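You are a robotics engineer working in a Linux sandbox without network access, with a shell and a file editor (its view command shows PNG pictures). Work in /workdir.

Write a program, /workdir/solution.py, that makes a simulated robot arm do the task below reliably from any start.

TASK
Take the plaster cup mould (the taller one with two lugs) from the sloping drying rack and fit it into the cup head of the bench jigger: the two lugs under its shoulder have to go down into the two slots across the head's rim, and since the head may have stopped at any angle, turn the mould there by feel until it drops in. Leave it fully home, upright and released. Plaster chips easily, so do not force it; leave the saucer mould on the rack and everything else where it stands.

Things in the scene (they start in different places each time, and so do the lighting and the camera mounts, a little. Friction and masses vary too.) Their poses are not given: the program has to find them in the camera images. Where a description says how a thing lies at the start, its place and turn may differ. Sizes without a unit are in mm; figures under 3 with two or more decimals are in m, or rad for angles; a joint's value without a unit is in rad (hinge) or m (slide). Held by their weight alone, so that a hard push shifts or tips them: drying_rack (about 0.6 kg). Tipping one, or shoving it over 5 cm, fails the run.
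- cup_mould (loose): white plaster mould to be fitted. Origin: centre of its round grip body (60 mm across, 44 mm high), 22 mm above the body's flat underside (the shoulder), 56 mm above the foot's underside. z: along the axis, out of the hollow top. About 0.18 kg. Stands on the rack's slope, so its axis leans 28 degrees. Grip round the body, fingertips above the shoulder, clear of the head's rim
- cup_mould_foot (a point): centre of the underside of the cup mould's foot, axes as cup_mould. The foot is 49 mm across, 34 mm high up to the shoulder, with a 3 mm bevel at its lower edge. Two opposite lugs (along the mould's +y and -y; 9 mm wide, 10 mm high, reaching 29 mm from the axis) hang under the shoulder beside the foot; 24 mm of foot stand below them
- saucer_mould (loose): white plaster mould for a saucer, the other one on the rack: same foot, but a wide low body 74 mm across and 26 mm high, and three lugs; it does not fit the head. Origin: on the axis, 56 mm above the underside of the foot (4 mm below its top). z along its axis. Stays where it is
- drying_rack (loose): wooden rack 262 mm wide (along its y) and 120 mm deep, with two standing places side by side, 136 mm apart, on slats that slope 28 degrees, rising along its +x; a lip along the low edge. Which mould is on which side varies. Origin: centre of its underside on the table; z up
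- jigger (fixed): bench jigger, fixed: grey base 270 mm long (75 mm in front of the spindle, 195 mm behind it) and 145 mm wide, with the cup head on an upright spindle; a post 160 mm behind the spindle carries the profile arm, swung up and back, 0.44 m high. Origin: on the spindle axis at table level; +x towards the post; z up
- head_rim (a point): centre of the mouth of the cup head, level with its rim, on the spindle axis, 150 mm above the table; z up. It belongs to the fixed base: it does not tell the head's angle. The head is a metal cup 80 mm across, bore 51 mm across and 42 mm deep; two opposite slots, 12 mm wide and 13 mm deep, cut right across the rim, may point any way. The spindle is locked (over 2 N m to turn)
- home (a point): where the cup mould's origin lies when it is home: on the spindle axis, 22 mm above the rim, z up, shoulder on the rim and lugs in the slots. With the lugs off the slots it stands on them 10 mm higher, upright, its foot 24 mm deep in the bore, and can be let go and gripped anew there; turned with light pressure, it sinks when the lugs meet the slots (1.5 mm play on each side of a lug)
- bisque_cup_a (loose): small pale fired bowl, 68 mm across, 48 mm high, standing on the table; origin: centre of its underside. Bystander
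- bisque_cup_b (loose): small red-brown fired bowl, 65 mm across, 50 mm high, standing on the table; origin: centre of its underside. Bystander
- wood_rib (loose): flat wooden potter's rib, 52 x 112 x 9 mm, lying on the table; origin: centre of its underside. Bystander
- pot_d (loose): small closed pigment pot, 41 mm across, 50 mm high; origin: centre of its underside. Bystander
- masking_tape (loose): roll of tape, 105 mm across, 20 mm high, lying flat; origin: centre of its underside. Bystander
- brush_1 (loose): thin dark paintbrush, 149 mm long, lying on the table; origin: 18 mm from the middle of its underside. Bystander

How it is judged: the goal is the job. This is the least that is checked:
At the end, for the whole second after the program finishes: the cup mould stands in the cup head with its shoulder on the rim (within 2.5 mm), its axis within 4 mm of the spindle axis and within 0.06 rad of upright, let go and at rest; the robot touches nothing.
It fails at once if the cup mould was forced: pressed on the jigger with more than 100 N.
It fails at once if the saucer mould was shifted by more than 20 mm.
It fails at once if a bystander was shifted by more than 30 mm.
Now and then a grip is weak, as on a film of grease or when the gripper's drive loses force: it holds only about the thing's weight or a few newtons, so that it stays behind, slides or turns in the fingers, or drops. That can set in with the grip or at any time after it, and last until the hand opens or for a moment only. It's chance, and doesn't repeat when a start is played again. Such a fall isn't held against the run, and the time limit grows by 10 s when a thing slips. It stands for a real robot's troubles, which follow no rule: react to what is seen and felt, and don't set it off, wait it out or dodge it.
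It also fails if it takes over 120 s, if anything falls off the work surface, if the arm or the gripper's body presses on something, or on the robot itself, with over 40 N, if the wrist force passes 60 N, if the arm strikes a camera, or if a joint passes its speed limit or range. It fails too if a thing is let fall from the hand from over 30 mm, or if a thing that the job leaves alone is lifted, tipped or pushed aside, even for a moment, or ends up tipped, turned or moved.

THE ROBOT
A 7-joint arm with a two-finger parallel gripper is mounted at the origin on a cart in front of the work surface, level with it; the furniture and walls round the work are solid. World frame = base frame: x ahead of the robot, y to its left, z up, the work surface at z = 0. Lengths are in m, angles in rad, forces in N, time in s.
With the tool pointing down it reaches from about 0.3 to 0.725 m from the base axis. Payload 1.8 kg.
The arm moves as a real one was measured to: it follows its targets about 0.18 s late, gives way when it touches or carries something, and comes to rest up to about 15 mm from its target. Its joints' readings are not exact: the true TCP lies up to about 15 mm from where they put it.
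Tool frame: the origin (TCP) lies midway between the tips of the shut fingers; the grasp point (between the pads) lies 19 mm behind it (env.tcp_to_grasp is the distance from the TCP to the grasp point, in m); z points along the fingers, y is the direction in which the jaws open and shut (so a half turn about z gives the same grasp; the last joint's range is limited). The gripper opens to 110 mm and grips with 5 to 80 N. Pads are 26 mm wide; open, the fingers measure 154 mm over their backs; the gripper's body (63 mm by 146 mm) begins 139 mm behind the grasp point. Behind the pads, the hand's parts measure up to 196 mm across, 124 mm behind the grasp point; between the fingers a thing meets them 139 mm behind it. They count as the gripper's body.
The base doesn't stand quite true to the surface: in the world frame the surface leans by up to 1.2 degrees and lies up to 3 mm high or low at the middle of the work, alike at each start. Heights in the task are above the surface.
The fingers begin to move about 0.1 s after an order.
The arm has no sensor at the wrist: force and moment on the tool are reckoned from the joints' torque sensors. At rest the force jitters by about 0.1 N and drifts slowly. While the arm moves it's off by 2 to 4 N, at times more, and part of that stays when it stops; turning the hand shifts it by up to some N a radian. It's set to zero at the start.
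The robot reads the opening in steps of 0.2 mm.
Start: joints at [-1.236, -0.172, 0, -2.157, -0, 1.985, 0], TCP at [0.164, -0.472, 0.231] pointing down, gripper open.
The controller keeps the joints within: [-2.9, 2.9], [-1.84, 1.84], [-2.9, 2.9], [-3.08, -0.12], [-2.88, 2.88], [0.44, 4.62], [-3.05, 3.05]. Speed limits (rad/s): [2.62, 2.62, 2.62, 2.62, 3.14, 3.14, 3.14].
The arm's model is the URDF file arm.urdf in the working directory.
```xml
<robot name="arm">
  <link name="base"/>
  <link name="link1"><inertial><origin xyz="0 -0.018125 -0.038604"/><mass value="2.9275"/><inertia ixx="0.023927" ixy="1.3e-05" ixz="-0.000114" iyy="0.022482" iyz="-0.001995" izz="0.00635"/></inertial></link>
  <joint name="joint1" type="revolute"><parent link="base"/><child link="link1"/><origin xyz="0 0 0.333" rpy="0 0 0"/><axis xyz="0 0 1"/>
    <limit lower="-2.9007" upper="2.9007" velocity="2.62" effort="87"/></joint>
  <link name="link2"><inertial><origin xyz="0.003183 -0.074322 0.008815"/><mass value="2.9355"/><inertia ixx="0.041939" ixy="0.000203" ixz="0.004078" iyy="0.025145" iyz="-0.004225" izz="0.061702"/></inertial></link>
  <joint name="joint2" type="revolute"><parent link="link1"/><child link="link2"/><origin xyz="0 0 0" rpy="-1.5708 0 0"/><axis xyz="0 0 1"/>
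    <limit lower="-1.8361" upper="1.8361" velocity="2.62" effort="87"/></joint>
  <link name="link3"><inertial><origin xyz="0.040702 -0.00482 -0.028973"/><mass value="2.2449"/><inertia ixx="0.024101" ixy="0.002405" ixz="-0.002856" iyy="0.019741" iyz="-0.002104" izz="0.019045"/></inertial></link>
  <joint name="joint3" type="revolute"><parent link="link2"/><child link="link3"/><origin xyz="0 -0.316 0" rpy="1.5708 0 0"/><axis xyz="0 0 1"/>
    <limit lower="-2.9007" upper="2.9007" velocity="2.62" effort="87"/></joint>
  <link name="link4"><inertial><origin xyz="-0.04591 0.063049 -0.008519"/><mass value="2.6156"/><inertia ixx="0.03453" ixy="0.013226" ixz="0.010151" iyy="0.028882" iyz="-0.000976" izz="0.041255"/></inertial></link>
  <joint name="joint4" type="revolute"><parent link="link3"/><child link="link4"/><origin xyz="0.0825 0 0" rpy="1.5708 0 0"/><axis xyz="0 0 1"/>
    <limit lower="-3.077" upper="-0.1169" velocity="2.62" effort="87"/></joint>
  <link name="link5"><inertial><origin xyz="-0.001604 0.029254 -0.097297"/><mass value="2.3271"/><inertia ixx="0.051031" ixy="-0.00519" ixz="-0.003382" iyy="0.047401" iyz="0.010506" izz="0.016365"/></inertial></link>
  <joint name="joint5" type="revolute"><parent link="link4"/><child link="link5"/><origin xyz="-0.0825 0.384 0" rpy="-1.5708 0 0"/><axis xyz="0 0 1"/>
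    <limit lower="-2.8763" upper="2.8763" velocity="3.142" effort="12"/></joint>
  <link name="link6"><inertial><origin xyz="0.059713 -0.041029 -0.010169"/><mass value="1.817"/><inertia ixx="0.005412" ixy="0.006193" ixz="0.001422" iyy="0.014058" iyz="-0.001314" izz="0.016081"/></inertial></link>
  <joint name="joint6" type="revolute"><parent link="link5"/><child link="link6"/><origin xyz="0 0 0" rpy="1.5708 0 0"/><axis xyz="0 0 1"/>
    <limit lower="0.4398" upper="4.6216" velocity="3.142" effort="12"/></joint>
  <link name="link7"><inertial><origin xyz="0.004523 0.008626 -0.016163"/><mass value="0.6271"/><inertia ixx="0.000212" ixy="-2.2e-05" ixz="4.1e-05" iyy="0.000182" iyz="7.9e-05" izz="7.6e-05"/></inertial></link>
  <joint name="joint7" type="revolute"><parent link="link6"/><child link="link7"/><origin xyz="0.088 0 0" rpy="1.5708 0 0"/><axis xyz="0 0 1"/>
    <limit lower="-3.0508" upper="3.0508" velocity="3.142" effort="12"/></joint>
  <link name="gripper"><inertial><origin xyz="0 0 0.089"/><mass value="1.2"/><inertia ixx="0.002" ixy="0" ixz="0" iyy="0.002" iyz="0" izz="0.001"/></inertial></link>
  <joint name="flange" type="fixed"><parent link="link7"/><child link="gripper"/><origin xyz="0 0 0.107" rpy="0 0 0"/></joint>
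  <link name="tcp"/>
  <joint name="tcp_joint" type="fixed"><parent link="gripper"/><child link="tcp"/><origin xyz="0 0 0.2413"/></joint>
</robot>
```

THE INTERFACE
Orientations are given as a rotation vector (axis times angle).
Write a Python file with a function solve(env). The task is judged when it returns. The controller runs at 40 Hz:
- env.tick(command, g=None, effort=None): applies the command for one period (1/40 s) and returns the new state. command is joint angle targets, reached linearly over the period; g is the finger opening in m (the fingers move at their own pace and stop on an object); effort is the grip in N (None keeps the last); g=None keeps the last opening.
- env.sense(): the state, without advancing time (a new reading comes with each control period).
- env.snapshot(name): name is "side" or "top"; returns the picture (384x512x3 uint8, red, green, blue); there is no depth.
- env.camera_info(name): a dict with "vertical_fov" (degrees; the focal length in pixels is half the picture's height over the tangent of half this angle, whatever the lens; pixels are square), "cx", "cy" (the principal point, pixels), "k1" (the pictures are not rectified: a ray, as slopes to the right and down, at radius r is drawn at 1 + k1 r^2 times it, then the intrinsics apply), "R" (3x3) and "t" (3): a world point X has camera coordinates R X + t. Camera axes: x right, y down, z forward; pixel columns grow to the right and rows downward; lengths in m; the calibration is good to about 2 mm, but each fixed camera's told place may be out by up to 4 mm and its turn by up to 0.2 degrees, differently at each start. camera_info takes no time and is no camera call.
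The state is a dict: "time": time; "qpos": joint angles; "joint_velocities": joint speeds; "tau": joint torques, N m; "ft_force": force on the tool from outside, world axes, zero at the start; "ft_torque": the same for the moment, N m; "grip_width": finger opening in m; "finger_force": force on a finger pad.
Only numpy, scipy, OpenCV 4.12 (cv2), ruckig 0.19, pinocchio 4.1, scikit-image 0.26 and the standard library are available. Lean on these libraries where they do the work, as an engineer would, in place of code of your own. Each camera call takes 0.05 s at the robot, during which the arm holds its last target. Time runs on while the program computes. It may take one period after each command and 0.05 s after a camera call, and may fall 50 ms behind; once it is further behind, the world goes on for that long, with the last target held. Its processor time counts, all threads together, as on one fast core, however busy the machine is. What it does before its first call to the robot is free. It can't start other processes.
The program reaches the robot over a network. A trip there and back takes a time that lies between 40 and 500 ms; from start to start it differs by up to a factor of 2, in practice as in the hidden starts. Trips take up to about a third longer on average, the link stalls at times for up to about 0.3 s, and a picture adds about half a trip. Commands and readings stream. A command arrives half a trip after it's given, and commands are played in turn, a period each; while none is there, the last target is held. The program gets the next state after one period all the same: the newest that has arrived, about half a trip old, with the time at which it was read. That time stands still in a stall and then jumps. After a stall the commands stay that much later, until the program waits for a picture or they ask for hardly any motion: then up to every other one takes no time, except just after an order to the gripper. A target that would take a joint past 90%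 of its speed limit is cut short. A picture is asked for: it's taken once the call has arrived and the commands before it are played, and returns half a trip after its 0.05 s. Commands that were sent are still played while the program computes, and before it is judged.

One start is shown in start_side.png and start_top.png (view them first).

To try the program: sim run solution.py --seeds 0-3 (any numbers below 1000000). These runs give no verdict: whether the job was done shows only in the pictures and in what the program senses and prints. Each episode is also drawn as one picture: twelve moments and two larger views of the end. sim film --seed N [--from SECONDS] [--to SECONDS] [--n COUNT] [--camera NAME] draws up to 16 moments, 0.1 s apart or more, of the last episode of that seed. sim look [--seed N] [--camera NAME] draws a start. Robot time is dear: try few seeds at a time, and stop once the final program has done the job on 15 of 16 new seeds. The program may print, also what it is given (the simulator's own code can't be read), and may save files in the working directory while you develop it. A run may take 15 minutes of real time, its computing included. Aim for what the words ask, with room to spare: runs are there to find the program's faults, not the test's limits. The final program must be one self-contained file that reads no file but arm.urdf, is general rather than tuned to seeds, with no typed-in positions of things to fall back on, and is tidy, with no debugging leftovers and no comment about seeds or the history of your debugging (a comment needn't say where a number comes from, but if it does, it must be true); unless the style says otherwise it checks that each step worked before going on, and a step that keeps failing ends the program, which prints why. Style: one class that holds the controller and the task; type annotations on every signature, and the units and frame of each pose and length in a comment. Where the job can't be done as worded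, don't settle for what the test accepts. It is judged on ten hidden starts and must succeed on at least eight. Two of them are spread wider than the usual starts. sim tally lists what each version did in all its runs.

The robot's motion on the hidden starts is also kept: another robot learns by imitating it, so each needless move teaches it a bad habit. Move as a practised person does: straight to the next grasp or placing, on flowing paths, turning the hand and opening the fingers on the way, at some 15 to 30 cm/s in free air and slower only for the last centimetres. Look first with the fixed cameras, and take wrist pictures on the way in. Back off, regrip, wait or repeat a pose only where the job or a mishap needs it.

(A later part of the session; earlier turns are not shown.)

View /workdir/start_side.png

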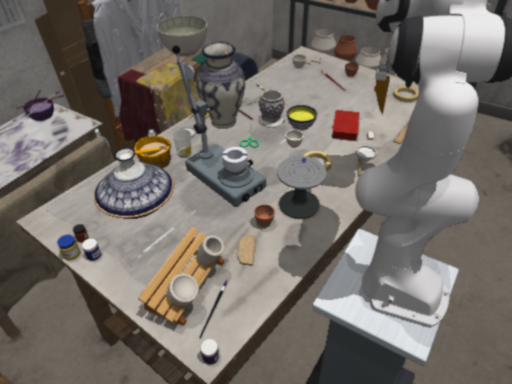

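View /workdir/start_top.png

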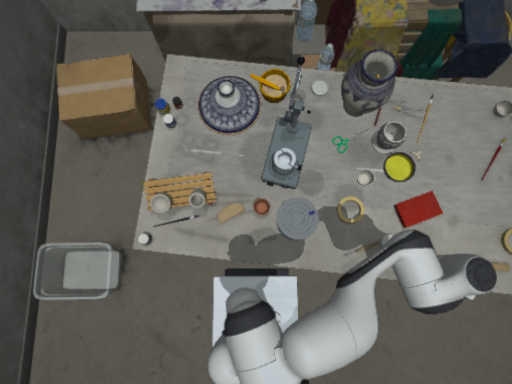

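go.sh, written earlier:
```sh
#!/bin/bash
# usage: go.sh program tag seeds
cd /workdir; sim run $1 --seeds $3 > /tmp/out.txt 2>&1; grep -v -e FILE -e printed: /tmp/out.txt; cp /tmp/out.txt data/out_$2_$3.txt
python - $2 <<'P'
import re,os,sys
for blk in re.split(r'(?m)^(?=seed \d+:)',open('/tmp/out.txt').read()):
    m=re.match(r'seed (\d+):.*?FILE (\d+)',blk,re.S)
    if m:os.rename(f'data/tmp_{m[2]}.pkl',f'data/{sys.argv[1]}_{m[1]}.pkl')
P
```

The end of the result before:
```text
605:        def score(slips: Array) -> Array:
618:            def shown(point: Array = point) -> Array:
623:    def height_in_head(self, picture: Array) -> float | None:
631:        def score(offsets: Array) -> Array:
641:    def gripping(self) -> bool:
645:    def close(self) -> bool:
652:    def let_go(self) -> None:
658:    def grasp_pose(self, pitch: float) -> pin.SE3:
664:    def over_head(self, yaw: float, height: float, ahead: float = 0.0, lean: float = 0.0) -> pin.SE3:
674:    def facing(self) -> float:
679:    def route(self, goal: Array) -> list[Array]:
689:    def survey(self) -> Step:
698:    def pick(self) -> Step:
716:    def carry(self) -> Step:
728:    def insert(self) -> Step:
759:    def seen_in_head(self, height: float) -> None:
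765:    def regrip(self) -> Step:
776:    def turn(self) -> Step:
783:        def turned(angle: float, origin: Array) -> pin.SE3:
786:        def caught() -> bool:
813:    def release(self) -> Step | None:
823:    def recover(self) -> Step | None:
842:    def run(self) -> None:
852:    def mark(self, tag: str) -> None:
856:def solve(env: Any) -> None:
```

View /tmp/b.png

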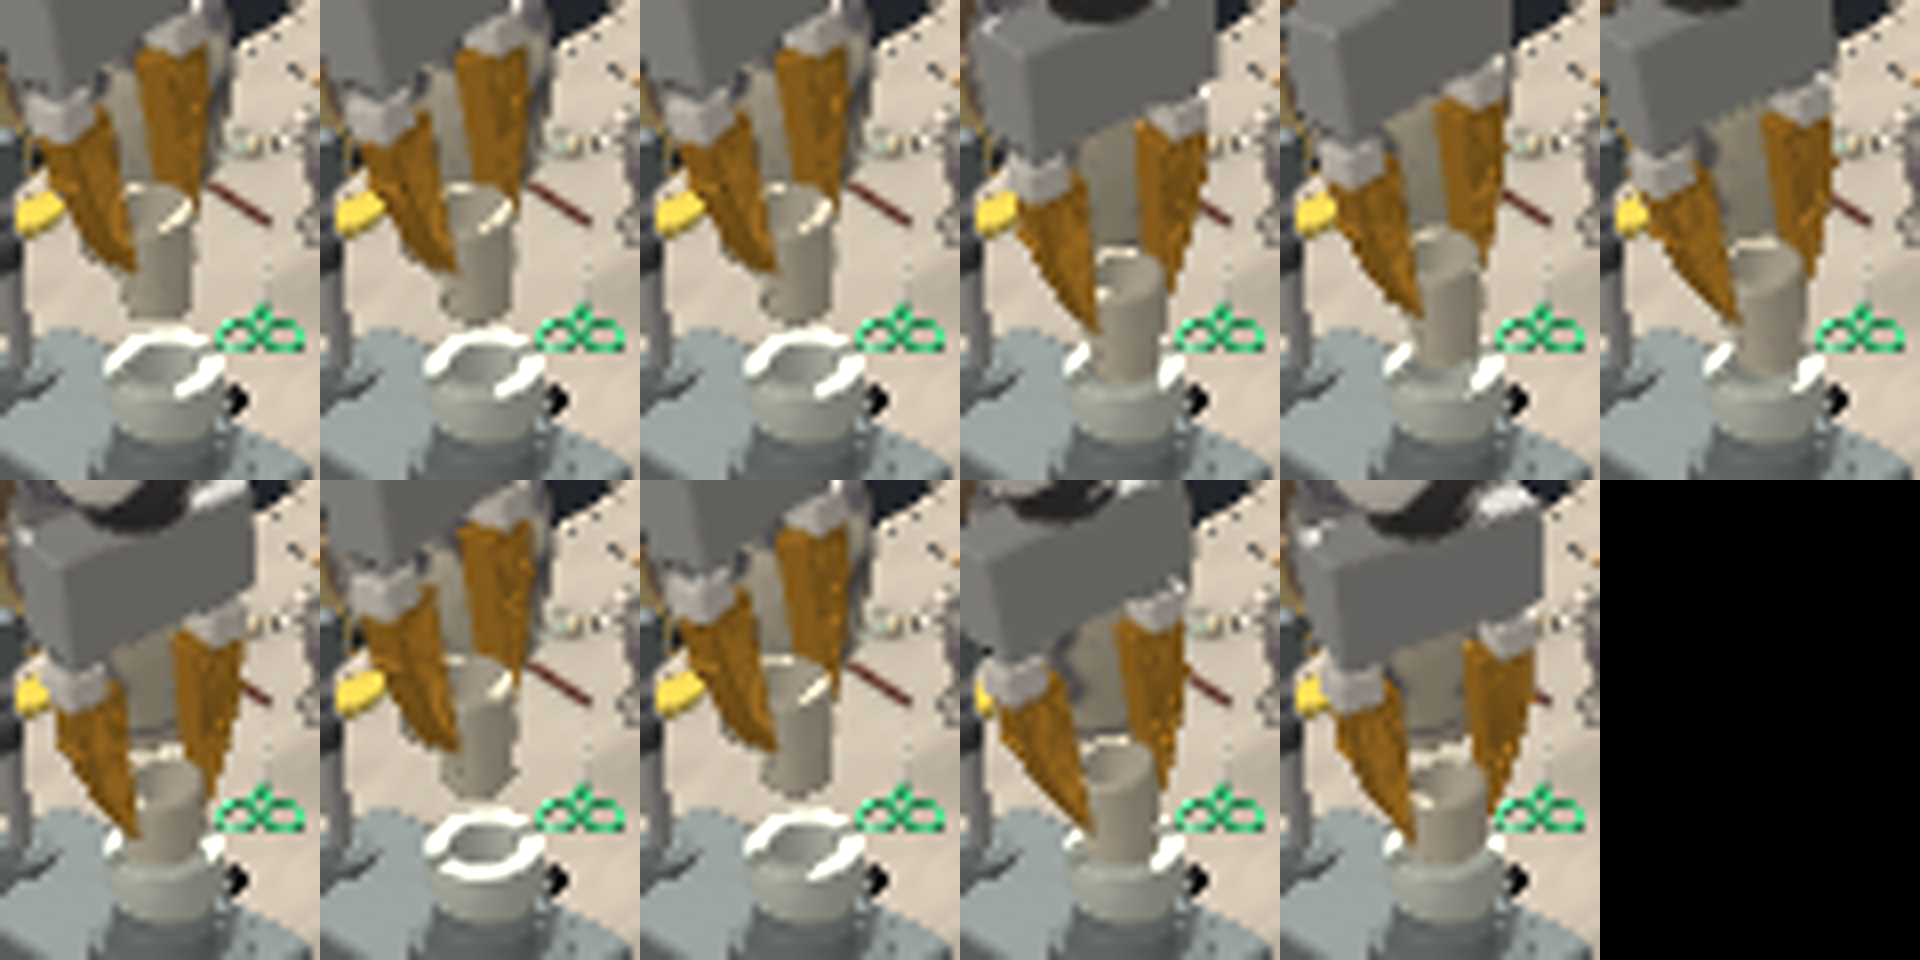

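```bash
cd /workdir && cat > dev/rep2.py <<'E'
import sys;sys.path[:0]=['/workdir/dev']
from ana import *
import glob,os
np.set_printoptions(precision=2)
names=[os.path.basename(x)[:-4] for x in sorted(glob.glob('data/v[345]_*.pkl')+['data/fl_117.pkl','data/fm_118.pkl'])]
def prep(d):
    M=d['marks'];m=[m for m in M if m['tag']=='aim'][0];e=Env(d);f=S.MouldFitter(e);f.survey();f.grasp_joints=m['gj']
    e.k=max(i for i,p in enumerate(d['pics']) if p['cam']=='side' and p['i']<=m['i'])
    pic=f.look('side');f.sight_fingers(pic);f.sight_cap(f.look('top'));f.reconcile();return f,pic
if __name__=='__main__':
 for prior in ([.0007,.001,.015],[.002,.002,.03],[.003,.004,.05],[.004,.008,.08]):
  O=[];SL=[]
  for n in names:
    d=rd(n);f,pic=prep(d);f.expect('slip',np.zeros(3),prior);so=f.search
    def se(*a):r=so(*a);SL.append([*(r[0]*[1e3,1e3,1]),r[1]]);return r
    f.search=se;f.sight_held(pic);f.reconcile();B=f.upright(f.facing())
    t=[x for x in d['marks'] if x['tag']=='turn'][0];O.append(1e3*((f.hand(t['st']['qpos'])*f.held()).act(S.SOLE*S.Z)-f.estimate['head'])@B)
  O=np.array(O);print(prior,O.mean(0),O.std(0),abs(O-O.mean(0)).max(0))
 SL=np.array(SL);print(SL.mean(0),SL.std(0),abs(SL).max(0),SL.min(0));print(np.c_[SL,O])
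E
python dev/rep2.py
```

```text
[0.0007, 0.001, 0.015] [  1.47  -1.29 -23.39] [0.72 0.87 1.06] [1.83 2.9  2.25]
[0.002, 0.002, 0.03] [  1.36  -1.31 -23.3 ] [0.71 0.78 1.  ] [2.12 2.76 1.81]
[0.003, 0.004, 0.05] [  1.31  -1.3  -23.2 ] [0.76 0.82 1.  ] [2.21 2.76 2.09]
[0.004, 0.008, 0.08] [  1.29  -1.3  -23.15] [0.81 0.87 1.02] [2.25 2.73 2.22]
[-0.42 -0.34 -0.    1.47] [1.26 1.75 0.02 0.24] [2.97 5.25 0.05 1.93] [-2.97 -2.63 -0.05  0.8 ]
[[ -0.63   1.13  -0.01   0.8    1.28  -2.46 -25.38]
 [ -2.03   0.19   0.     1.72  -0.96  -1.6  -23.45]
 [ -1.72   2.25   0.01   1.93   1.77  -1.81 -22.25]
 [  0.47  -1.31   0.     1.71   1.9   -0.8  -24.  ]
 [ -0.16   0.    -0.04   1.31   1.46  -1.69 -22.07]
 [ -0.94   0.94  -0.01   1.33   1.18  -4.03 -24.94]
 [  0.62  -0.56   0.     1.34   1.47  -0.88 -23.76]
 [ -0.16  -1.69  -0.01   1.67   1.27  -0.93 -23.45]
 [  2.19  -1.13   0.03   1.65   1.62  -1.59 -22.87]
 [ -0.16   0.38  -0.05   1.5    0.73  -2.45 -24.69]
 [ -1.09   0.19  -0.02   1.47   1.44  -1.12 -21.88]
 [ -2.19  -0.38   0.     1.81   1.42  -0.91 -23.03]
 [ -0.63  -2.63  -0.04   1.18  -0.65  -1.2  -22.98]
 [  2.5   -0.94  -0.01   1.25   1.5   -0.5  -21.84]
 [  0.31  -2.63   0.01   1.36   1.69  -0.68 -22.19]
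 [ -1.41  -2.63   0.04   1.58   1.54  -0.34 -22.78]
 [  0.     5.25   0.02   1.38   3.12  -2.   -22.87]
 [ -0.63  -2.25  -0.01   1.57   1.85  -0.55 -21.97]
 [ -0.94  -0.75   0.01   1.54   0.89  -0.23 -23.15]
 [ -2.97  -0.38   0.     1.3    0.75  -0.79 -24.4 ]
 [  0.16   0.56   0.     1.68   1.48  -0.4  -21.98]
 [  0.16  -1.13   0.     1.35   1.59  -1.59 -23.48]]
```

```bash
cd /workdir && cat > /tmp/e.py <<'E'
import sys;sys.path[:0]=['/workdir/dev']
from ed import *
rep('''        if (np.abs(slip) > usual).any():
            self.expect("slip", self.estimate["slip"] + slip, [0.004, 0.008, 0.08])
''','''        self.expect("slip", self.estimate["slip"] + slip, SLIP_SPREAD)
''')
rep('self.expect("slip", np.zeros(3), [0.0007, 0.001, 0.015])','self.expect("slip", np.zeros(3), SLIP_SPREAD)')
rep('''        usual = np.array([0.005, 0.005, 0.08])  # m along the hand's x and z, rad of pitch
''','')
rep("np.tanh(((slips / usual) ** 2).sum(-1) / 4)","np.tanh(((slips / SLIP_SPREAD) ** 2).sum(-1) / 4)")
rep('''CARRY_GRIP = ''','''SLIP_SPREAD = np.array([0.005, 0.005, 0.08])  # of the mould in the fingers: m along the hand's x and z, rad of pitch
CARRY_GRIP = ''')
between("AIMS = ","TRIES = ","AIMS = np.c_[[0, 0, 0, -4, 5, 0, 0, 0], [0, -4, 4, 0, 0, -8, 8, 0], np.zeros(8)] * 1e-3\n")
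save()
E
python /tmp/e.py; awk 'length>120' solution.py
cat >> dev/faults.py <<'E'
class Small(Dev):  # small unknown slip
    def grasp_pose(s,pitch):
        p=super().grasp_pose(pitch)
        if s.tries['regrip']:return p
        s.true=p;return s.shifted(super().grasp_pose(pitch+.06),s.mould_axes@[.003,0,.0035])
    def carry(s):
        s.grasp_joints=s.nearest_joints(s.true,s.grasp_joints);return super().carry()
E
printf "import sys;sys.path[:0]=['/workdir/dev']\nfrom faults import *\ndef solve(env):run(env,Small)\n" > dev/f_Small.py
dev/go.sh dev/f_Small.py fx 206; dev/go.sh dev/f_Small.py fx 509; for s in 205 461 455; do dev/go.sh dev/wrap.py v6 $s; done
```

```text
seed 206: ran (16.92 s, 0.39 s of it while the program computed)
  peaks (forces smoothed over 0.04 s; joint_speed as a share of its limit): {'wrist_N': 6.47, 'joint_speed': 0.38}
    8.9 aim held [ 0.3  0.  -9.6] pitch 0.02 j/s[1.1 0. ] j/t[ 0.6 -0.8] s/s[0. 0.] s/s[0. 0.]
    11.4 turn sole [  2.4  -0.3 -23.5]
    13.2 release sole [  1.1  -1.5 -33.4]
       height 0.6 q 1.47
    HOME
seed 206 drawn, picture: /workdir/pics/film_115_206.png
1 run
seed 509: ran (16.97 s, 0.37 s of it while the program computed)
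  peaks (forces smoothed over 0.04 s; joint_speed as a share of its limit): {'wrist_N': 5.93, 'joint_speed': 0.31}
    9.2 aim held [ 0.6  0.  -8.3] pitch 0.04 j/s[0.4 0.3] j/t[-0.8  1. ] s/s[0. 0.] s/s[0. 0.]
    11.5 turn sole [  2.1  -0.9 -23.5]
    13.4 release sole [  1.6  -1.1 -33.7]
       height -2.0 q 1.52
    HOME
seed 509 drawn, picture: /workdir/pics/film_116_509.png
1 run
seed 205: ran (20.67 s, 0.4 s of it while the program computed)
  peaks (forces smoothed over 0.04 s; joint_speed as a share of its limit): {'wrist_N': 6.78, 'joint_speed': 0.36}
    9.2 aim held [ -1.7   0.  -12.1] pitch -0.05 j/s[-0.4 -0.2] j/t[-0.7 -0.5] s/s[0. 0.] s/s[0. 0.]
    11.6 turn sole [  1.8   0.  -21.5]
    13.3 release sole [ -0.7  -1.1 -31.9]
       height None q 0.56
    15.4 stand_clear 
       height None q 0.58
    stopped: the mould has fallen: it stands neither in the head nor in its place on the rack
seed 205 drawn, picture: /workdir/pics/film_117_205.png
1 run
seed 461: ran (21.77 s, 0.36 s of it while the program computed)
  peaks (forces smoothed over 0.04 s; joint_speed as a share of its limit): {'wrist_N': 6.01, 'joint_speed': 0.38}
    9.2 aim held [ -5.3   0.  -13.8] pitch 0.01 j/s[-1.6 -1.8] j/t[ 0.9 -1.9] s/s[0. 0.] s/s[0. 0.]
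    11.7 turn sole [  1.4  -0.1 -20.5]
    14.2 release sole [ -0.4  -1.4 -30.5]
       height None q 0.57
    16.6 stand_clear 
       height 4.0 q 1.22
    HOME
seed 461 drawn, picture: /workdir/pics/film_118_461.png
1 run
seed 455: ran (15.07 s, 0.38 s of it while the program computed)
  peaks (forces smoothed over 0.04 s; joint_speed as a share of its limit): {'wrist_N': 7.7, 'joint_speed': 0.37}
    7.9 aim held [-0.9  0.  -8.6] pitch 0.09 j/s[-0.4  0.3] j/t[-0.3 -0.6] s/s[0. 0.] s/s[0. 0.]
    10.2 turn sole [  0.9  -0.4 -25.4]
    11.9 release sole [ -0.9  -1.4 -35.7]
       height -0.1 q 1.51
    HOME
seed 455 drawn, picture: /workdir/pics/film_119_455.png
1 run
```

```bash
cd /workdir && cat > /tmp/t22.py <<'E'
import sys;sys.path[:0]=['/workdir/dev']
from ana import *
R=[]
for n in('v6_205','v6_461'):
    d=rd(n);f=S.MouldFitter(Env(d));f.estimate=d['marks'][-1]['est'];u=f.project('side',f.estimate['head']+[0,0,.03]);T=[]
    for p in [p for p in d['pics'] if p['cam']=='side']:
        im=cv2.convertScaleAbs(crop(p['im'],u,32,7),alpha=1.4)
        if len(T)>1:
          for x in f.project('side',f.arc(.03,.044,16)[0]@f.upright(0).T+f.estimate['head']):cv2.circle(im,tuple(np.round((x-u)*7+224).astype(int).tolist()),1,(255,0,0),-1)
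        T.append(im)
    R.append(np.hstack(T))
cv2.imwrite('/tmp/a.png',np.vstack(R)[...,::-1])
E
python /tmp/t22.py
```

View /tmp/a.png

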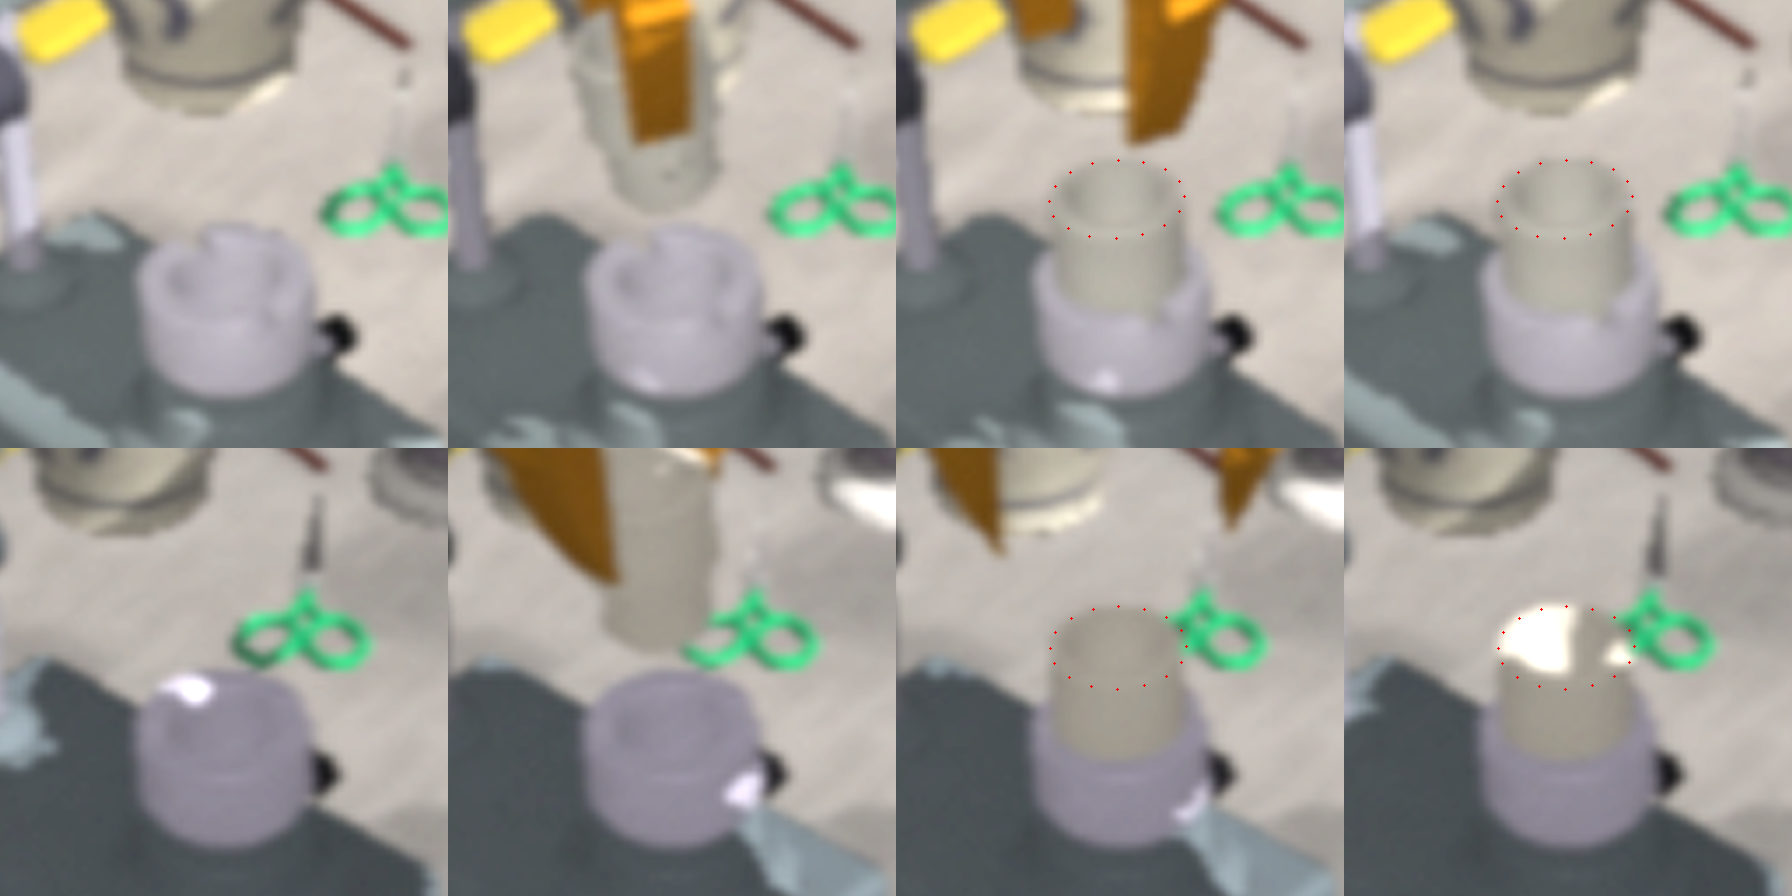

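```bash
cd /workdir && cat > /tmp/t23.py <<'E'
import sys;sys.path[:0]=['/workdir/dev']
from ana import *
import glob,os
np.set_printoptions(precision=2);X,Y,Z=np.eye(3)
def hz(im):return np.maximum(im.astype(np.float32)-np.float32(np.percentile(im[::2,::2,2],0.1)),0)
C=[]
for n in [os.path.basename(p)[:-4] for p in sorted(glob.glob('data/[vdf]*_*.pkl')) if 'v0' not in p]:
    d=rd(n);f=S.MouldFitter(Env(d));f.survey();P=[p['im'] for p in d['pics'] if p['cam']=='side']
    if n[0]=='d':C+=[(n,'e',f,hz(P[1])),(n,'e',f,hz(P[-1]))];continue
    if n[:2] in('v1','v2','v3') or n=='fs_116':C.append((n,'e',f,hz(P[1])))
    if n=='v1_7':C.append((n,'e',f,hz(P[-1])));continue
    C.append((n,'l' if n=='v1_5' else 'h',f,hz(P[-1])))
    if n in('fs_116','v5_343'):C.append((n,'l',f,hz(P[-2])))
    if n in('v6_205','v6_461'):C.append((n,'h',f,hz(P[-2])))
def hih(f,pic,knee,al,sh):
    home=pin.SE3(f.upright(0.),f.estimate['head']-S.SHOULDER*S.UP);across=f.upright(f.facing())@X
    parts=[f.arc(.03,S.TOP),f.arc(.021,S.TOP,32),f.flanks('side',home,.03,-.01 if not sh else S.SHOULDER,S.TOP,8 if not sh else 12)]
    if sh:parts.append(f.arc(.03,S.SHOULDER,sh,f.facing(),np.pi))
    o=f.join(*parts);ch=pic-f.first_view
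    def score(v):
        px,n=f.trace('side',o,home.rotation,home.translation+v@[across,S.UP])
        s=np.minimum(f.edge_strength(pic,px,n,knee),f.edge_strength(ch,px,n,knee))
        if al:s=s-al*f.edge_strength(pic,px,n[...,::-1]*[-1,1],knee)
        return s.mean(-1)
    (_,h),q=f.search(score,[0,.016],[.003,.0195],[5,27],3);return h*1e3,q
for var in((10,0,0),(4,0,0),(4,0,24),(4,.5,24),(3,1,0),(3,1,24),(2,1,24)):
    R={k:np.array([hih(f,p,*var) for n,t,f,p in C if t==k]) for k in 'hle'}
    print(var,'true q',np.sort(R['h'][:,1])[:4],'h',np.sort(R['h'][:,0])[[0,1,-2,-1]],'lugs',R['l'].T.ravel(),'empty',np.sort(R['e'][:,1])[-4:],len(R['h']),len(R['e']))
E
python /tmp/t23.py
```

```text
(10, 0, 0) true q [0.56 0.57 0.58 1.07] h [-2.   -2.    2.88  4.38] lugs [10.    8.88  8.5   1.51  1.47  1.3 ] empty [1.06 1.14 1.16 1.18] 39 40
(4, 0, 0) true q [1.08 1.09 1.13 1.76] h [-2.75 -2.    2.88  4.38] lugs [10.    9.63  8.5   2.34  2.31  2.1 ] empty [1.68 1.75 1.81 1.84] 39 40
(4, 0, 24) true q [1.06 1.07 1.1  1.69] h [-2.   -1.62  5.13  5.13] lugs [9.25 8.5  8.13 2.18 2.31 1.98] empty [1.43 1.49 1.6  1.63] 39 40
(4, 0.5, 24) true q [0.75 0.76 0.78 1.23] h [-2.37 -2.37  4.75  4.75] lugs [10.    8.5   7.75  1.63  1.76  1.48] empty [0.85 0.87 0.97 0.99] 39 40
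(3, 1, 0) true q [0.49 0.5  0.55 0.76] h [-2.75 -2.37  3.63  4.38] lugs [10.38  9.63  7.75  1.47  1.37  1.23] empty [0.28 0.3  0.34 0.59] 39 40
(3, 1, 24) true q [0.51 0.53 0.58 0.79] h [-2.37 -2.37  4.75  4.75] lugs [10.    8.5   7.38  1.16  1.3   1.07] empty [0.27 0.35 0.4  0.42] 39 40
(2, 1, 24) true q [0.59 0.61 0.69 0.89] h [-3.12 -2.37  4.75  4.75] lugs [10.    8.5   7.38  1.24  1.4   1.16] empty [0.32 0.4  0.45 0.46] 39 40
```

```bash
cd /workdir && cat > /tmp/e.py <<'E'
import sys;sys.path[:0]=['/workdir/dev']
from ed import *
between('''        outline = self.join(self.arc(BODY_RADIUS, TOP), self.arc(HOLLOW_RADIUS''','''    # ------------------------------------------------------------------ the hand's poses''',
'''        outline = self.join(self.arc(BODY_RADIUS, TOP), self.arc(HOLLOW_RADIUS, TOP, 32),
                            self.flanks("side", home, BODY_RADIUS, SHOULDER, TOP, 12),
                            self.arc(BODY_RADIUS, SHOULDER, 24, self.facing(), np.pi))
        change = picture - self.first_view

        def score(offsets: Array) -> Array:  # only those edges count that the empty head did not show
            traced = self.trace("side", outline, home.rotation, home.translation + offsets @ [across, UP])
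            return np.minimum(self.edge_match(picture, *traced), self.edge_match(change, *traced)).mean(axis=-1)

        (_, height), quality = self.search(score, [0, 0.016], [0.003, 0.0195], [5, 27], 3)
        return float(height) if quality > 0.42 else None

''')
rep('''    @staticmethod
    def search(''','''    def edge_match(self, picture: Array, pixels: Array, normals: Array) -> Array:
        """How much more the colour changes across an outline than along it: faint edges count, texture does not."""
        along = normals[..., ::-1] * [-1, 1]
        return self.edge_strength(picture, pixels, normals, 3.0) - self.edge_strength(picture, pixels, along, 3.0)

    @staticmethod
    def search(''')
between("            across = self.edge_strength(picture, pixels + shift","        return self.search(score, [0], [np.pi]",'''            return self.edge_match(picture, pixels + shift, normals).mean(axis=-1)

''')
rep('''        self.way_round = 1.0  #''','''        self.rest = 0.0  # m, the sole's height above the rim before the mould was turned
        self.way_round = 1.0  #''')
rep("held, rest, idle_moment = self.held(), self.sole_height()","held, self.rest, idle_moment = self.held(), self.sole_height()")
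rep("self.sole_height() < rest -","self.sole_height() < self.rest -")
between('''        """Lets go, lifts the hand clear and checks in a picture''','''    def recover(''','''        """Lets go, lifts the hand clear and checks by the felt drop and in a picture that the mould is home."""
        self.let_go()
        felt_home = abs(self.rest - self.sole_height() - LUG_HEIGHT) < 0.002
        self.move(self.shifted(self.hand(self.reference), 0.09 * UP), 0.2)
        if felt_home:
            height = self.height_in_head(self.look("side"))
            if height is None or height < 0.7 * LUG_HEIGHT:  # in deep shadow the mould may not show
                return None
        return self.take_stock(["side"], self.stand_clear)

''')
save()
E
python /tmp/e.py; awk 'length>120' solution.py
cat > /tmp/t24.py <<'E'
exec(open('/tmp/t23.py').read().split('def hih')[0])
def hih(f,p):
    so=f.search;r=[]
    def se(*a):r.append(so(*a));return r[-1]
    f.search=se;f.height_in_head(p);del f.search;return r[0][0][1]*1e3,r[0][1]
R={k:np.array([hih(f,p) for n,t,f,p in C if t==k]) for k in 'hle'}
print('true q',np.sort(R['h'][:,1])[:5],'h',np.sort(R['h'][:,0])[[0,1,-3,-2,-1]],'lugs',R['l'].T.ravel(),'empty',np.sort(R['e'][:,1])[-4:])
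o=[]
for n in [os.path.basename(p)[:-4] for p in sorted(glob.glob('data/[vf][3456sldmx]_*.pkl'))]:
    d=rd(n);M=d['marks']
    for a,b in zip(M,M[1:]):
        if a['tag']=='turn':
            f=S.MouldFitter(Env(d));f.estimate=a['est'];f.grasp_joints=a['gj'];f.mould_axes=a['turn'];f.state=a['st'];r=f.sole_height()
            f.state=[l for l in d['log'][b['i']:] if l['grip_width']>.066][0];o.append('%s %.1f'%(n,1e3*(r-f.sole_height())))
print(o)
E
python /tmp/t24.py
```

```text
true q [0.44 0.44 0.45 0.58 0.59] h [-1.62 -0.87  4.38  4.75  5.13] lugs [10.    9.25  7.75  1.01  1.13  0.92] empty [0.04 0.09 0.12 0.16]
['fd_119 15.9', 'fl_117 11.0', 'fm_118 10.6', 'fs_116 17.8', 'fs_116 10.8', 'fx_206 10.8', 'fx_509 10.6', 'v3_100 10.8', 'v3_101 10.6', 'v3_102 10.7', 'v3_103 10.7', 'v3_104 11.1', 'v3_105 10.6', 'v3_106 10.7', 'v3_107 10.7', 'v3_108 10.8', 'v3_109 10.9', 'v3_110 11.0', 'v3_111 10.3', 'v4_112 10.7', 'v4_113 10.9', 'v4_114 10.9', 'v4_115 10.7', 'v5_206 10.8', 'v5_307 10.8', 'v5_343 18.2', 'v5_343 10.6', 'v5_359 10.7', 'v6_205 11.1', 'v6_455 10.8', 'v6_461 10.6']
```

```bash
cd /workdir && sed -i 's/return float(height) if quality > 0.42 else None/return float(height) if quality > 0.3 else None/' solution.py && python dev/hard.py | grep -c 'head rank' && python dev/stress.py && sed -n 22,100p solution.py
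```

```text
77
110 [363.  90.   0.] 10 [ 655. -284.    0.] ['pick', 'carry'] the jigger's head is out of reach
1 146 max [ 3.314 -2.269 -2.302  0.241  1.     2.903  1.   ] min [ 1.665 -2.977 -2.998  0.168  0.213  2.341  0.   ] [ 2.12  -2.633 -2.655  0.22   0.874  2.759  0.027]
[2.282 2.283 2.284 2.311 2.52  3.314] [0.168 0.17  0.17  0.17  0.17  0.17 ] [0.213 0.218 0.218 0.22  0.221 0.226]
from skimage.feature import peak_local_max

Array = np.ndarray
Outline = tuple[Array, Array]  # points (m) and their unit tangents, both n x 3, in one frame
Ring = tuple[float, float, float]  # outer radius, inner radius and depth of the outer wall, m
Step = Callable[[], "Step | None"]  # a step of the task gives the next, or None when all is done

PERIOD = 1 / 40  # s
X, Y, Z = np.eye(3)
CAMERAS = ("side", "top")

# The arm acts as springs at its joints plus a spring at its flange, with dry friction in the joints.
JOINT_LOW = np.array([-2.9, -1.84, -2.9, -3.07, -2.87, 0.44, -3.05])  # rad
JOINT_HIGH = np.array([2.9, 1.84, 2.9, -0.12, 2.87, 4.62, 3.05])  # rad
JOINT_STIFFNESS = np.array([40.0, 30.0, 50.0, 25.0, 35.0, 25.0, 10.0])  # N m/rad
JOINT_DAMPING = np.array([7.0, 6.9, 7.5, 6.6, 4.2, 2.9, 1.7])  # N m s/rad
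JOINT_FRICTION = np.array([0.74, 1.07, 0.65, 1.16, 1.0, 0.5, 0.48])  # N m
JOINT_BIAS = np.array([0.1, -0.15, 0.05, -0.05, 0.0, 0.02, -0.1])  # N m
JOINT_EASE = np.array([1, 1, 1, 1, 1, 1, 30])  # how readily each joint is used in short moves
ROTOR_INERTIA = 0.15  # kg m^2
FLANGE_STIFFNESS = np.repeat([380.0, 12.0], 3)  # N/m, N m/rad
FLANGE_DAMPING = np.repeat([37.0, 1.7], 3)  # N s/m, N m s/rad

# Calibration of the cell: true joint angles less their readings, and the table's plane in the world frame.
READING_ERROR = np.array([1.7, 0.0, 4.5, -7.6, 12.6, -11.4, -1.3]) * 1e-3  # rad
TABLE_HEIGHT = 0.009  # m, at the base's axis
UP = np.array([0.0147, 0.0128, 1.0]) / np.linalg.norm([0.0147, 0.0128, 1.0])  # the table's normal

# The mould, in its own frame, m.
BODY_RADIUS, HOLLOW_RADIUS, FOOT_RADIUS = 0.030, 0.021, 0.0245
TOP, SHOULDER, SOLE = 0.022, -0.022, -0.056
LUG_HEIGHT = 0.010
ON_LUGS = SOLE - SHOULDER + LUG_HEIGHT  # m from the rim up to the sole, while the lugs stand on the rim
MOULD_WEIGHT = 1.8  # N
# The rack, in its own frame, m: the end of the slats' high edge, and each mould's top in the place at +y.
RACK_EDGE = np.array([0.054, 0.131, 0.083])
CUP_PLACE = np.array([-0.0515, 0.068, 0.120])
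SAUCER_PLACE = np.array([-0.043, 0.068, 0.104])
SLOPE = np.radians(28)
# The rings that the cameras look for.
CUP_RING, SAUCER_RING, HEAD_RING = (BODY_RADIUS, HOLLOW_RADIUS, 0.044), (0.037, 0.029, 0.026), (0.040, 0.0255, 0.042)
RIM_HEIGHT = 0.150  # m above the table
# Corners of the jigger's base, m, from the rim's centre with x towards the post.
BASE_CORNERS = np.c_[[0.195, -0.075, -0.075, 0.195], [0.0725, 0.0725, -0.0725, -0.0725], np.full(4, -0.105)]
REACH = (0.28, 0.76)  # m from the base's axis, between which things are looked for
# The hand as the cameras see it, hand frame, m: each finger is a wedge, the wrist's dark cap is a disc.
FINGER_HALF_WIDTH = 0.0126
FINGER_PROFILE = ((0.0, -0.003), (0.004, -0.003), (0.039, -0.088), (0.0, -0.088))  # out from the pad, along z
CAP_CENTRE, CAP_RADIUS = np.array([-0.0007, -0.0012, -0.4206]), 0.033  # with the last joint at zero

GRIP_DEPTH = 0.012  # m, of the fingertips below the mould's origin
AJAR = 0.096  # m between the pads, to pass round the mould
SLIP_SPREAD = np.array([0.005, 0.005, 0.08])  # of the mould in the fingers: m along the hand's x and z, rad of pitch
CARRY_GRIP = 30.0  # N
TURN_GRIP = 13.0  # N, light, so that the mould turns in the fingers rather than strain a lug
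PRESS = 5.0  # N down the spindle while turning
FAST, NEAR, SLOW = 0.28, 0.13, 0.05  # m/s: in free air, near things, into contact
JOINT_RATE = 1.2  # rad/s
TURN_RATES = (0.35, 0.7)  # rad/s, where the slots are expected and beyond
TRAVEL_HEIGHT = 0.25  # m above the table, for the TCP
HOVER = 0.050  # m from the rim up to the sole, where hand and mould are checked before going in
LEAN = 0.07  # rad, of the mould as it enters the bore
LEAD = 0.2  # rad, by which the lugs are set down short of the slots
# Where to aim beside the bore at each try: m, across and along the side camera's line of sight.
AIMS = np.c_[[0, 0, 0, -4, 5, 0, 0, 0], [0, -4, 4, 0, 0, -8, 8, 0], np.zeros(8)] * 1e-3
TRIES = len(AIMS)  # of any one step
LAST_STEP_BY = 105.0  # s


class MouldFitter:
    """The arm's controller, the measurements in the pictures and the task."""

    def __init__(self, env: Any) -> None:
        cv2.setNumThreads(0)
        self.env = env
        self.model = pin.buildModelFromUrdf("arm.urdf")
        self.data = self.model.createData()
        self.tcp, self.flange = (self.model.getFrameId(name) for name in ("tcp", "gripper"))
        self.cameras = {name: env.camera_info(name) for name in CAMERAS}
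```

```bash
cd /workdir && md5sum solution.py && sim run solution.py --seeds 600-605 | grep -v -e drawn -e printed:
```

```text
5daa54650acb04aa15e26e4925642c7f  solution.py
seed 600: ran (15.59 s, 0.36 s of it while the program computed)
  peaks (forces smoothed over 0.04 s; joint_speed as a share of its limit): {'wrist_N': 6.88, 'joint_speed': 0.38}
    The mould is home.
seed 601: ran (16.97 s, 0.38 s of it while the program computed)
  peaks (forces smoothed over 0.04 s; joint_speed as a share of its limit): {'wrist_N': 8.29, 'joint_speed': 0.34}
    The mould is home.
seed 602: ran (17.37 s, 0.39 s of it while the program computed)
  peaks (forces smoothed over 0.04 s; joint_speed as a share of its limit): {'wrist_N': 6.76, 'joint_speed': 0.29}
    The mould is home.
seed 603: ran (16.72 s, 0.38 s of it while the program computed)
  peaks (forces smoothed over 0.04 s; joint_speed as a share of its limit): {'wrist_N': 7.88, 'joint_speed': 0.33}
    The mould is home.
seed 604: ran (16.27 s, 0.38 s of it while the program computed)
  peaks (forces smoothed over 0.04 s; joint_speed as a share of its limit): {'wrist_N': 8.4, 'joint_speed': 0.29}
    The mould is home.
seed 605: ran (16.25 s, 0.39 s of it while the program computed)
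  peaks (forces smoothed over 0.04 s; joint_speed as a share of its limit): {'wrist_N': 8.22, 'joint_speed': 0.38}
    The mould is home.
6 run
```

```bash
cd /workdir && sim run solution.py --seeds 606-610 | grep -v -e drawn -e printed:
```

```text
seed 606: ran (16.97 s, 0.37 s of it while the program computed)
  peaks (forces smoothed over 0.04 s; joint_speed as a share of its limit): {'wrist_N': 6.87, 'joint_speed': 0.35}
    The mould is home.
seed 607: ran (15.9 s, 0.36 s of it while the program computed)
  peaks (forces smoothed over 0.04 s; joint_speed as a share of its limit): {'wrist_N': 6.73, 'joint_speed': 0.34}
    The mould is home.
seed 608: ran (15.58 s, 0.33 s of it while the program computed)
  peaks (forces smoothed over 0.04 s; joint_speed as a share of its limit): {'wrist_N': 6.36, 'joint_speed': 0.28}
    The mould is home.
seed 609: ran (15.59 s, 0.36 s of it while the program computed)
  peaks (forces smoothed over 0.04 s; joint_speed as a share of its limit): {'wrist_N': 5.08, 'joint_speed': 0.34}
    The mould is home.
seed 610: ran (16.28 s, 0.33 s of it while the program computed)
  peaks (forces smoothed over 0.04 s; joint_speed as a share of its limit): {'wrist_N': 5.47, 'joint_speed': 0.34}
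    The mould is home.
5 run
```

```bash
cd /workdir && sim run solution.py --seeds 611-615 | grep -v -e drawn -e printed:; python - <<'E'
import cv2,numpy as np,glob
T=[]
for s in range(600,616):
    im=cv2.imread(glob.glob(f'/workdir/pics/film_*_{s}.png')[0])[675:,600:]
    c=cv2.resize(im[110:350,170:380],None,fx=2.35,fy=2.1,interpolation=cv2.INTER_CUBIC);cv2.putText(c,str(s),(4,20),0,.7,(0,255,255),2);T.append(cv2.convertScaleAbs(c,alpha=1.15))
cv2.imwrite('/tmp/a.png',np.vstack([np.hstack(T[i:i+4]) for i in range(0,16,4)]))
E
```

View /tmp/a.png

```text
seed 611: ran (18.02 s, 0.35 s of it while the program computed)
  peaks (forces smoothed over 0.04 s; joint_speed as a share of its limit): {'wrist_N': 6.82, 'joint_speed': 0.34}
    The mould is home.
seed 612: ran (17.55 s, 0.37 s of it while the program computed)
  peaks (forces smoothed over 0.04 s; joint_speed as a share of its limit): {'wrist_N': 7.48, 'joint_speed': 0.36}
    The mould is home.
seed 613: ran (15.68 s, 0.38 s of it while the program computed)
  peaks (forces smoothed over 0.04 s; joint_speed as a share of its limit): {'wrist_N': 6.43, 'joint_speed': 0.37}
    The mould is home.
seed 614: ran (16.17 s, 0.39 s of it while the program computed)
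  peaks (forces smoothed over 0.04 s; joint_speed as a share of its limit): {'wrist_N': 6.73, 'joint_speed': 0.33}
    The mould is home.
seed 615: ran (17.79 s, 0.38 s of it while the program computed)
  peaks (forces smoothed over 0.04 s; joint_speed as a share of its limit): {'wrist_N': 8.96, 'joint_speed': 0.32}
    The mould is home.
5 run
```

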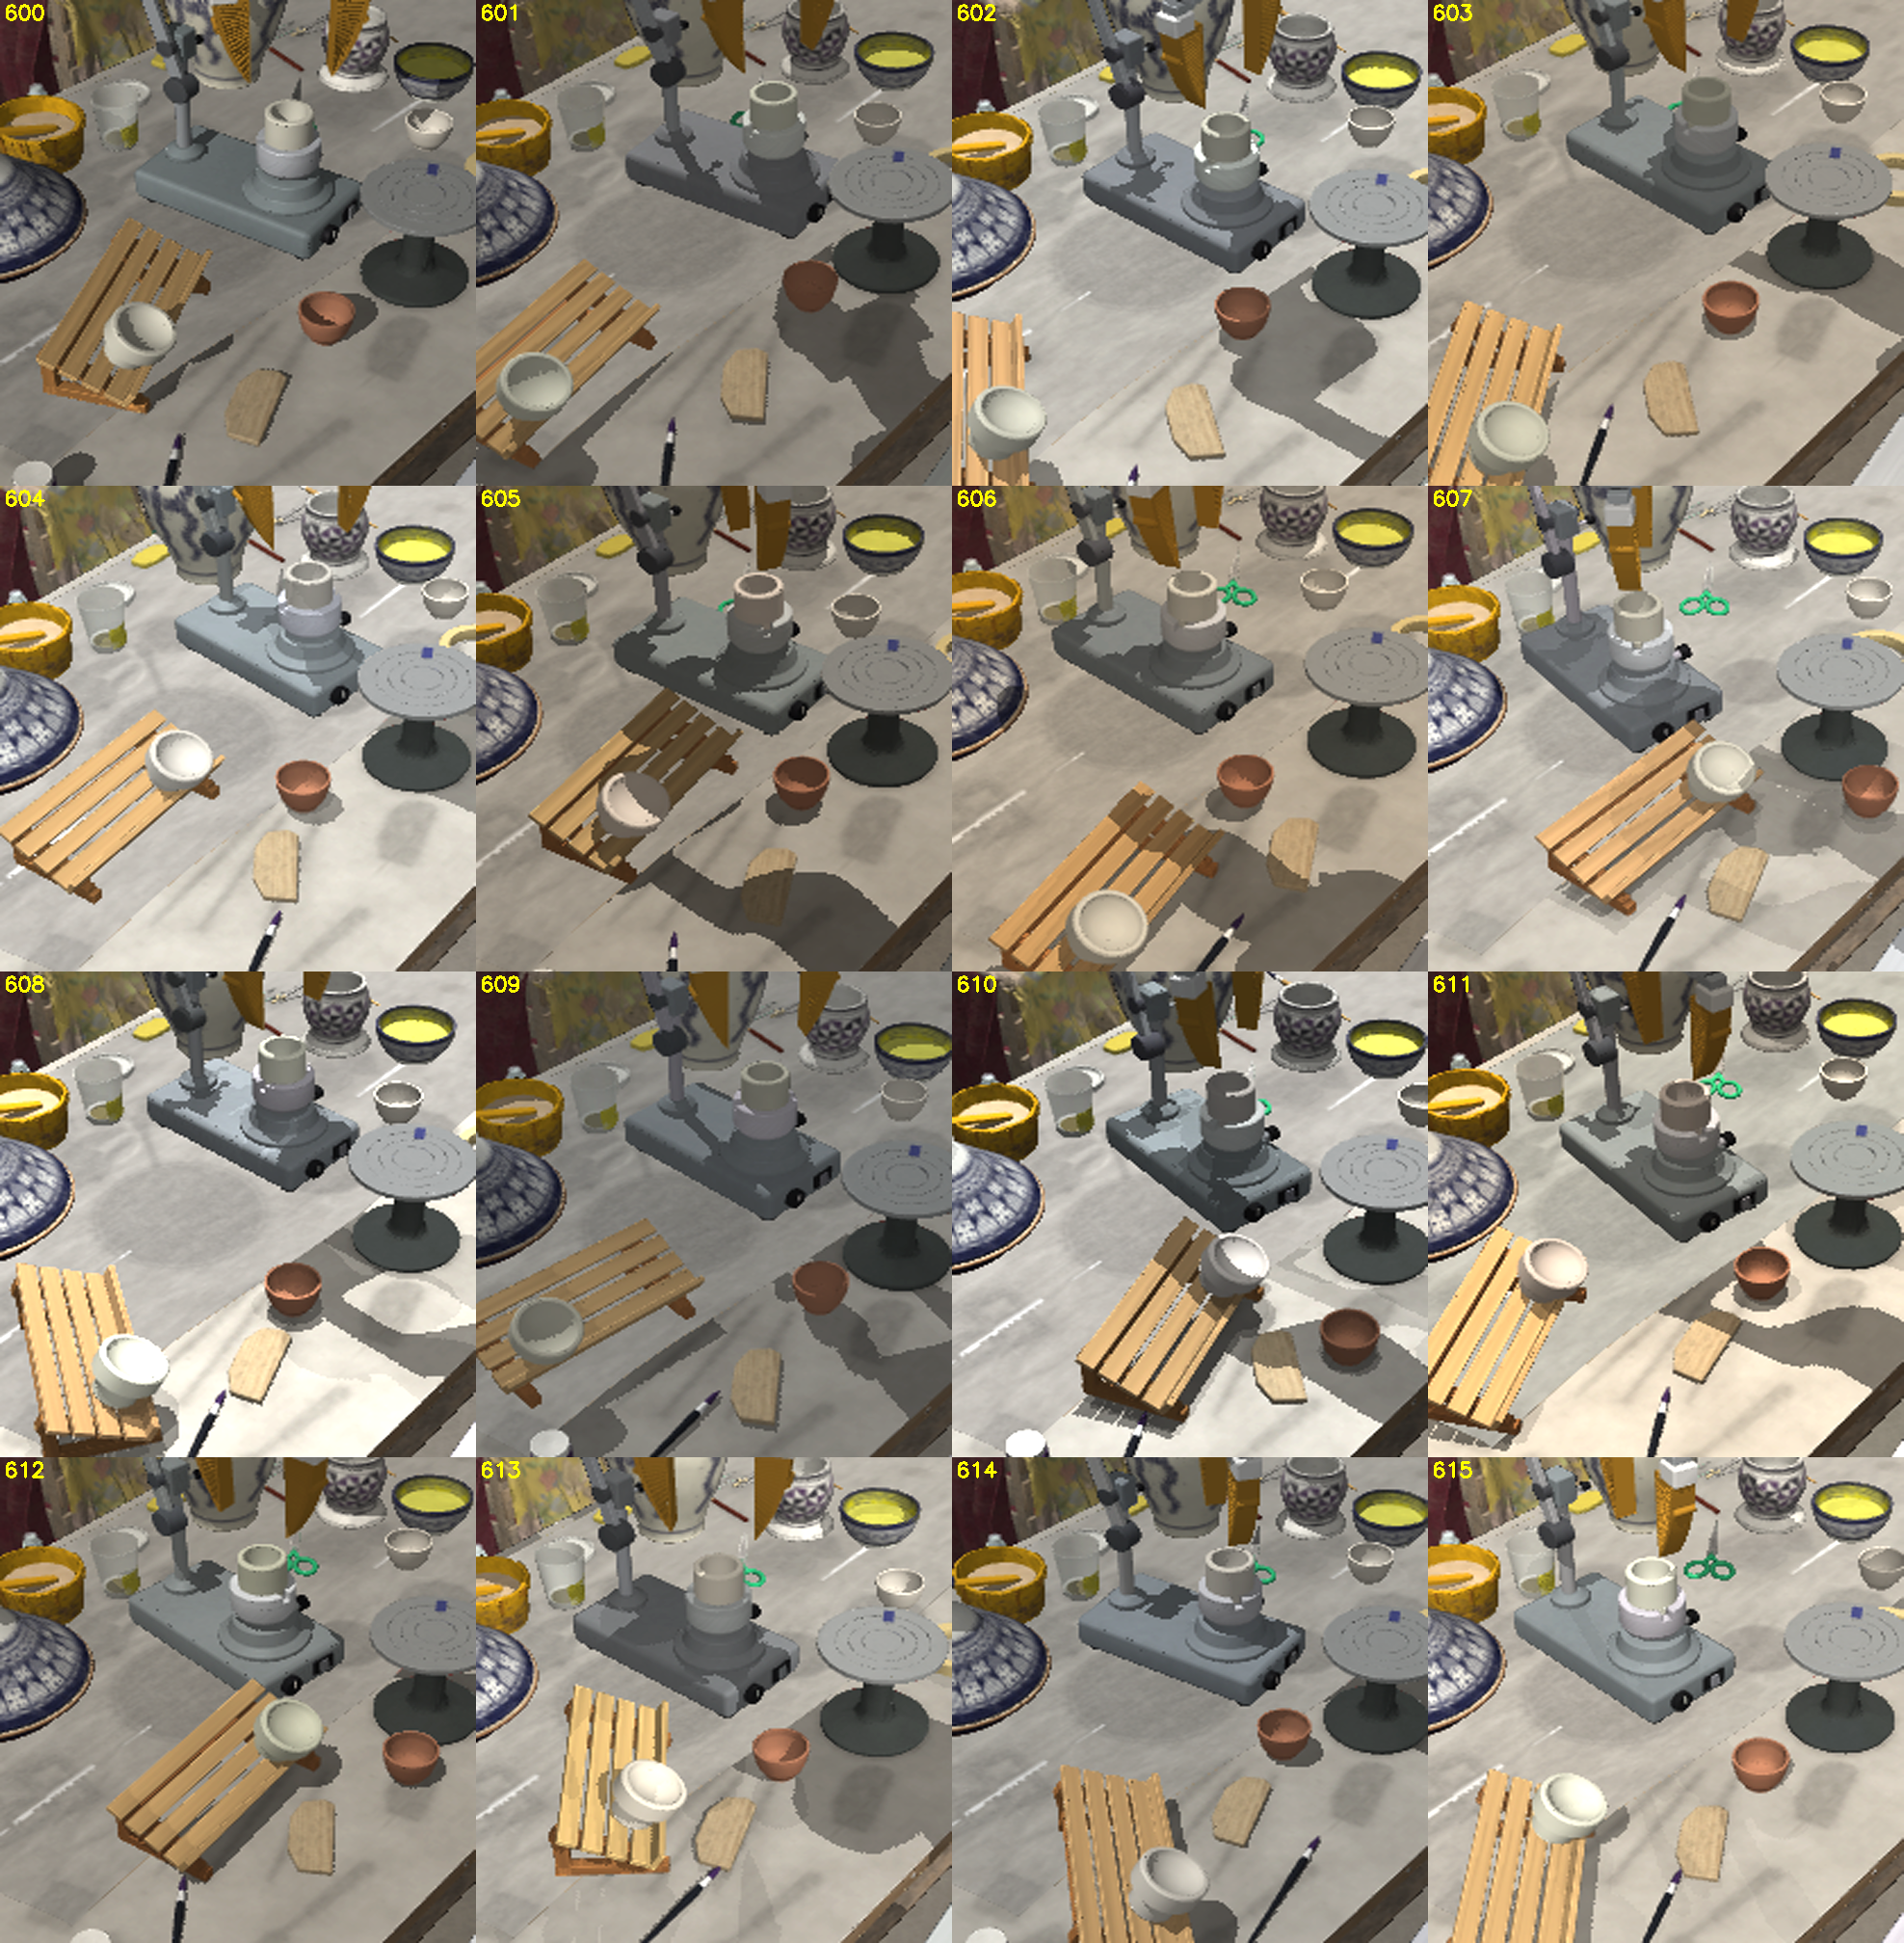

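```bash
cd /workdir && md5sum solution.py && sim tally | tail -40; grep -n -i -E "seed|debug|pickle|open\(|print\(" solution.py; awk 'length>120' solution.py | wc -l
```

```text
5daa54650acb04aa15e26e4925642c7f  solution.py
versions 1-4: 59 runs
version 5, dev/wrap.py: 4 runs, on seeds 4-7; peak wrist force 19 N, highest fall 5 mm, largest shift of a thing to be left alone 0 mm
version 6, dev/wrap.py: 18 runs, on seeds 7-12,100-111; peak wrist force 13 N, highest fall 0 mm, largest shift of a thing to be left alone 0 mm
version 7, dev/e2.py: 2 runs, on seeds 9-10; peak wrist force 12 N, highest fall 0 mm, largest shift of a thing to be left alone 0 mm
version 8, dev/e3.py: 8 runs, on seeds 13-20; peak wrist force 4 N, highest fall 555 mm, largest shift of a thing to be left alone 764 mm
version 9, dev/wrap.py: 11 runs, on seeds 112-115,205-206,307,343,359,455,461; peak wrist force 10 N, highest fall 0 mm, largest shift of a thing to be left alone 0 mm
version 10, dev/f_Stay.py: 1 runs, on seeds 116; peak wrist force 8 N, highest fall 0 mm, largest shift of a thing to be left alone 0 mm
version 11, dev/f_Slots.py: 2 runs, on seeds 117; peak wrist force 8 N, highest fall 0 mm, largest shift of a thing to be left alone 0 mm
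version 12, dev/f_Miss.py: 1 runs, on seeds 118; peak wrist force 13 N, highest fall 0 mm, largest shift of a thing to be left alone 0 mm
version 13, dev/f_Slid.py: 1 runs, on seeds 119; peak wrist force 9 N, highest fall 0 mm, largest shift of a thing to be left alone 0 mm
version 14, solution.py: 10 runs, on seeds 200-209; peak wrist force 13 N, highest fall 0 mm, largest shift of a thing to be left alone 0 mm
version 15, dev/f_Small.py: 2 runs, on seeds 206,509; peak wrist force 6 N, highest fall 0 mm, largest shift of a thing to be left alone 0 mm
version 16, solution.py as it stands: 16 runs, on seeds 600-615; peak wrist force 9 N, highest fall 1 mm, largest shift of a thing to be left alone 0 mm
944:        print(f"Stopped: {reason}.")
946:        print("The mould is home.")
0
```

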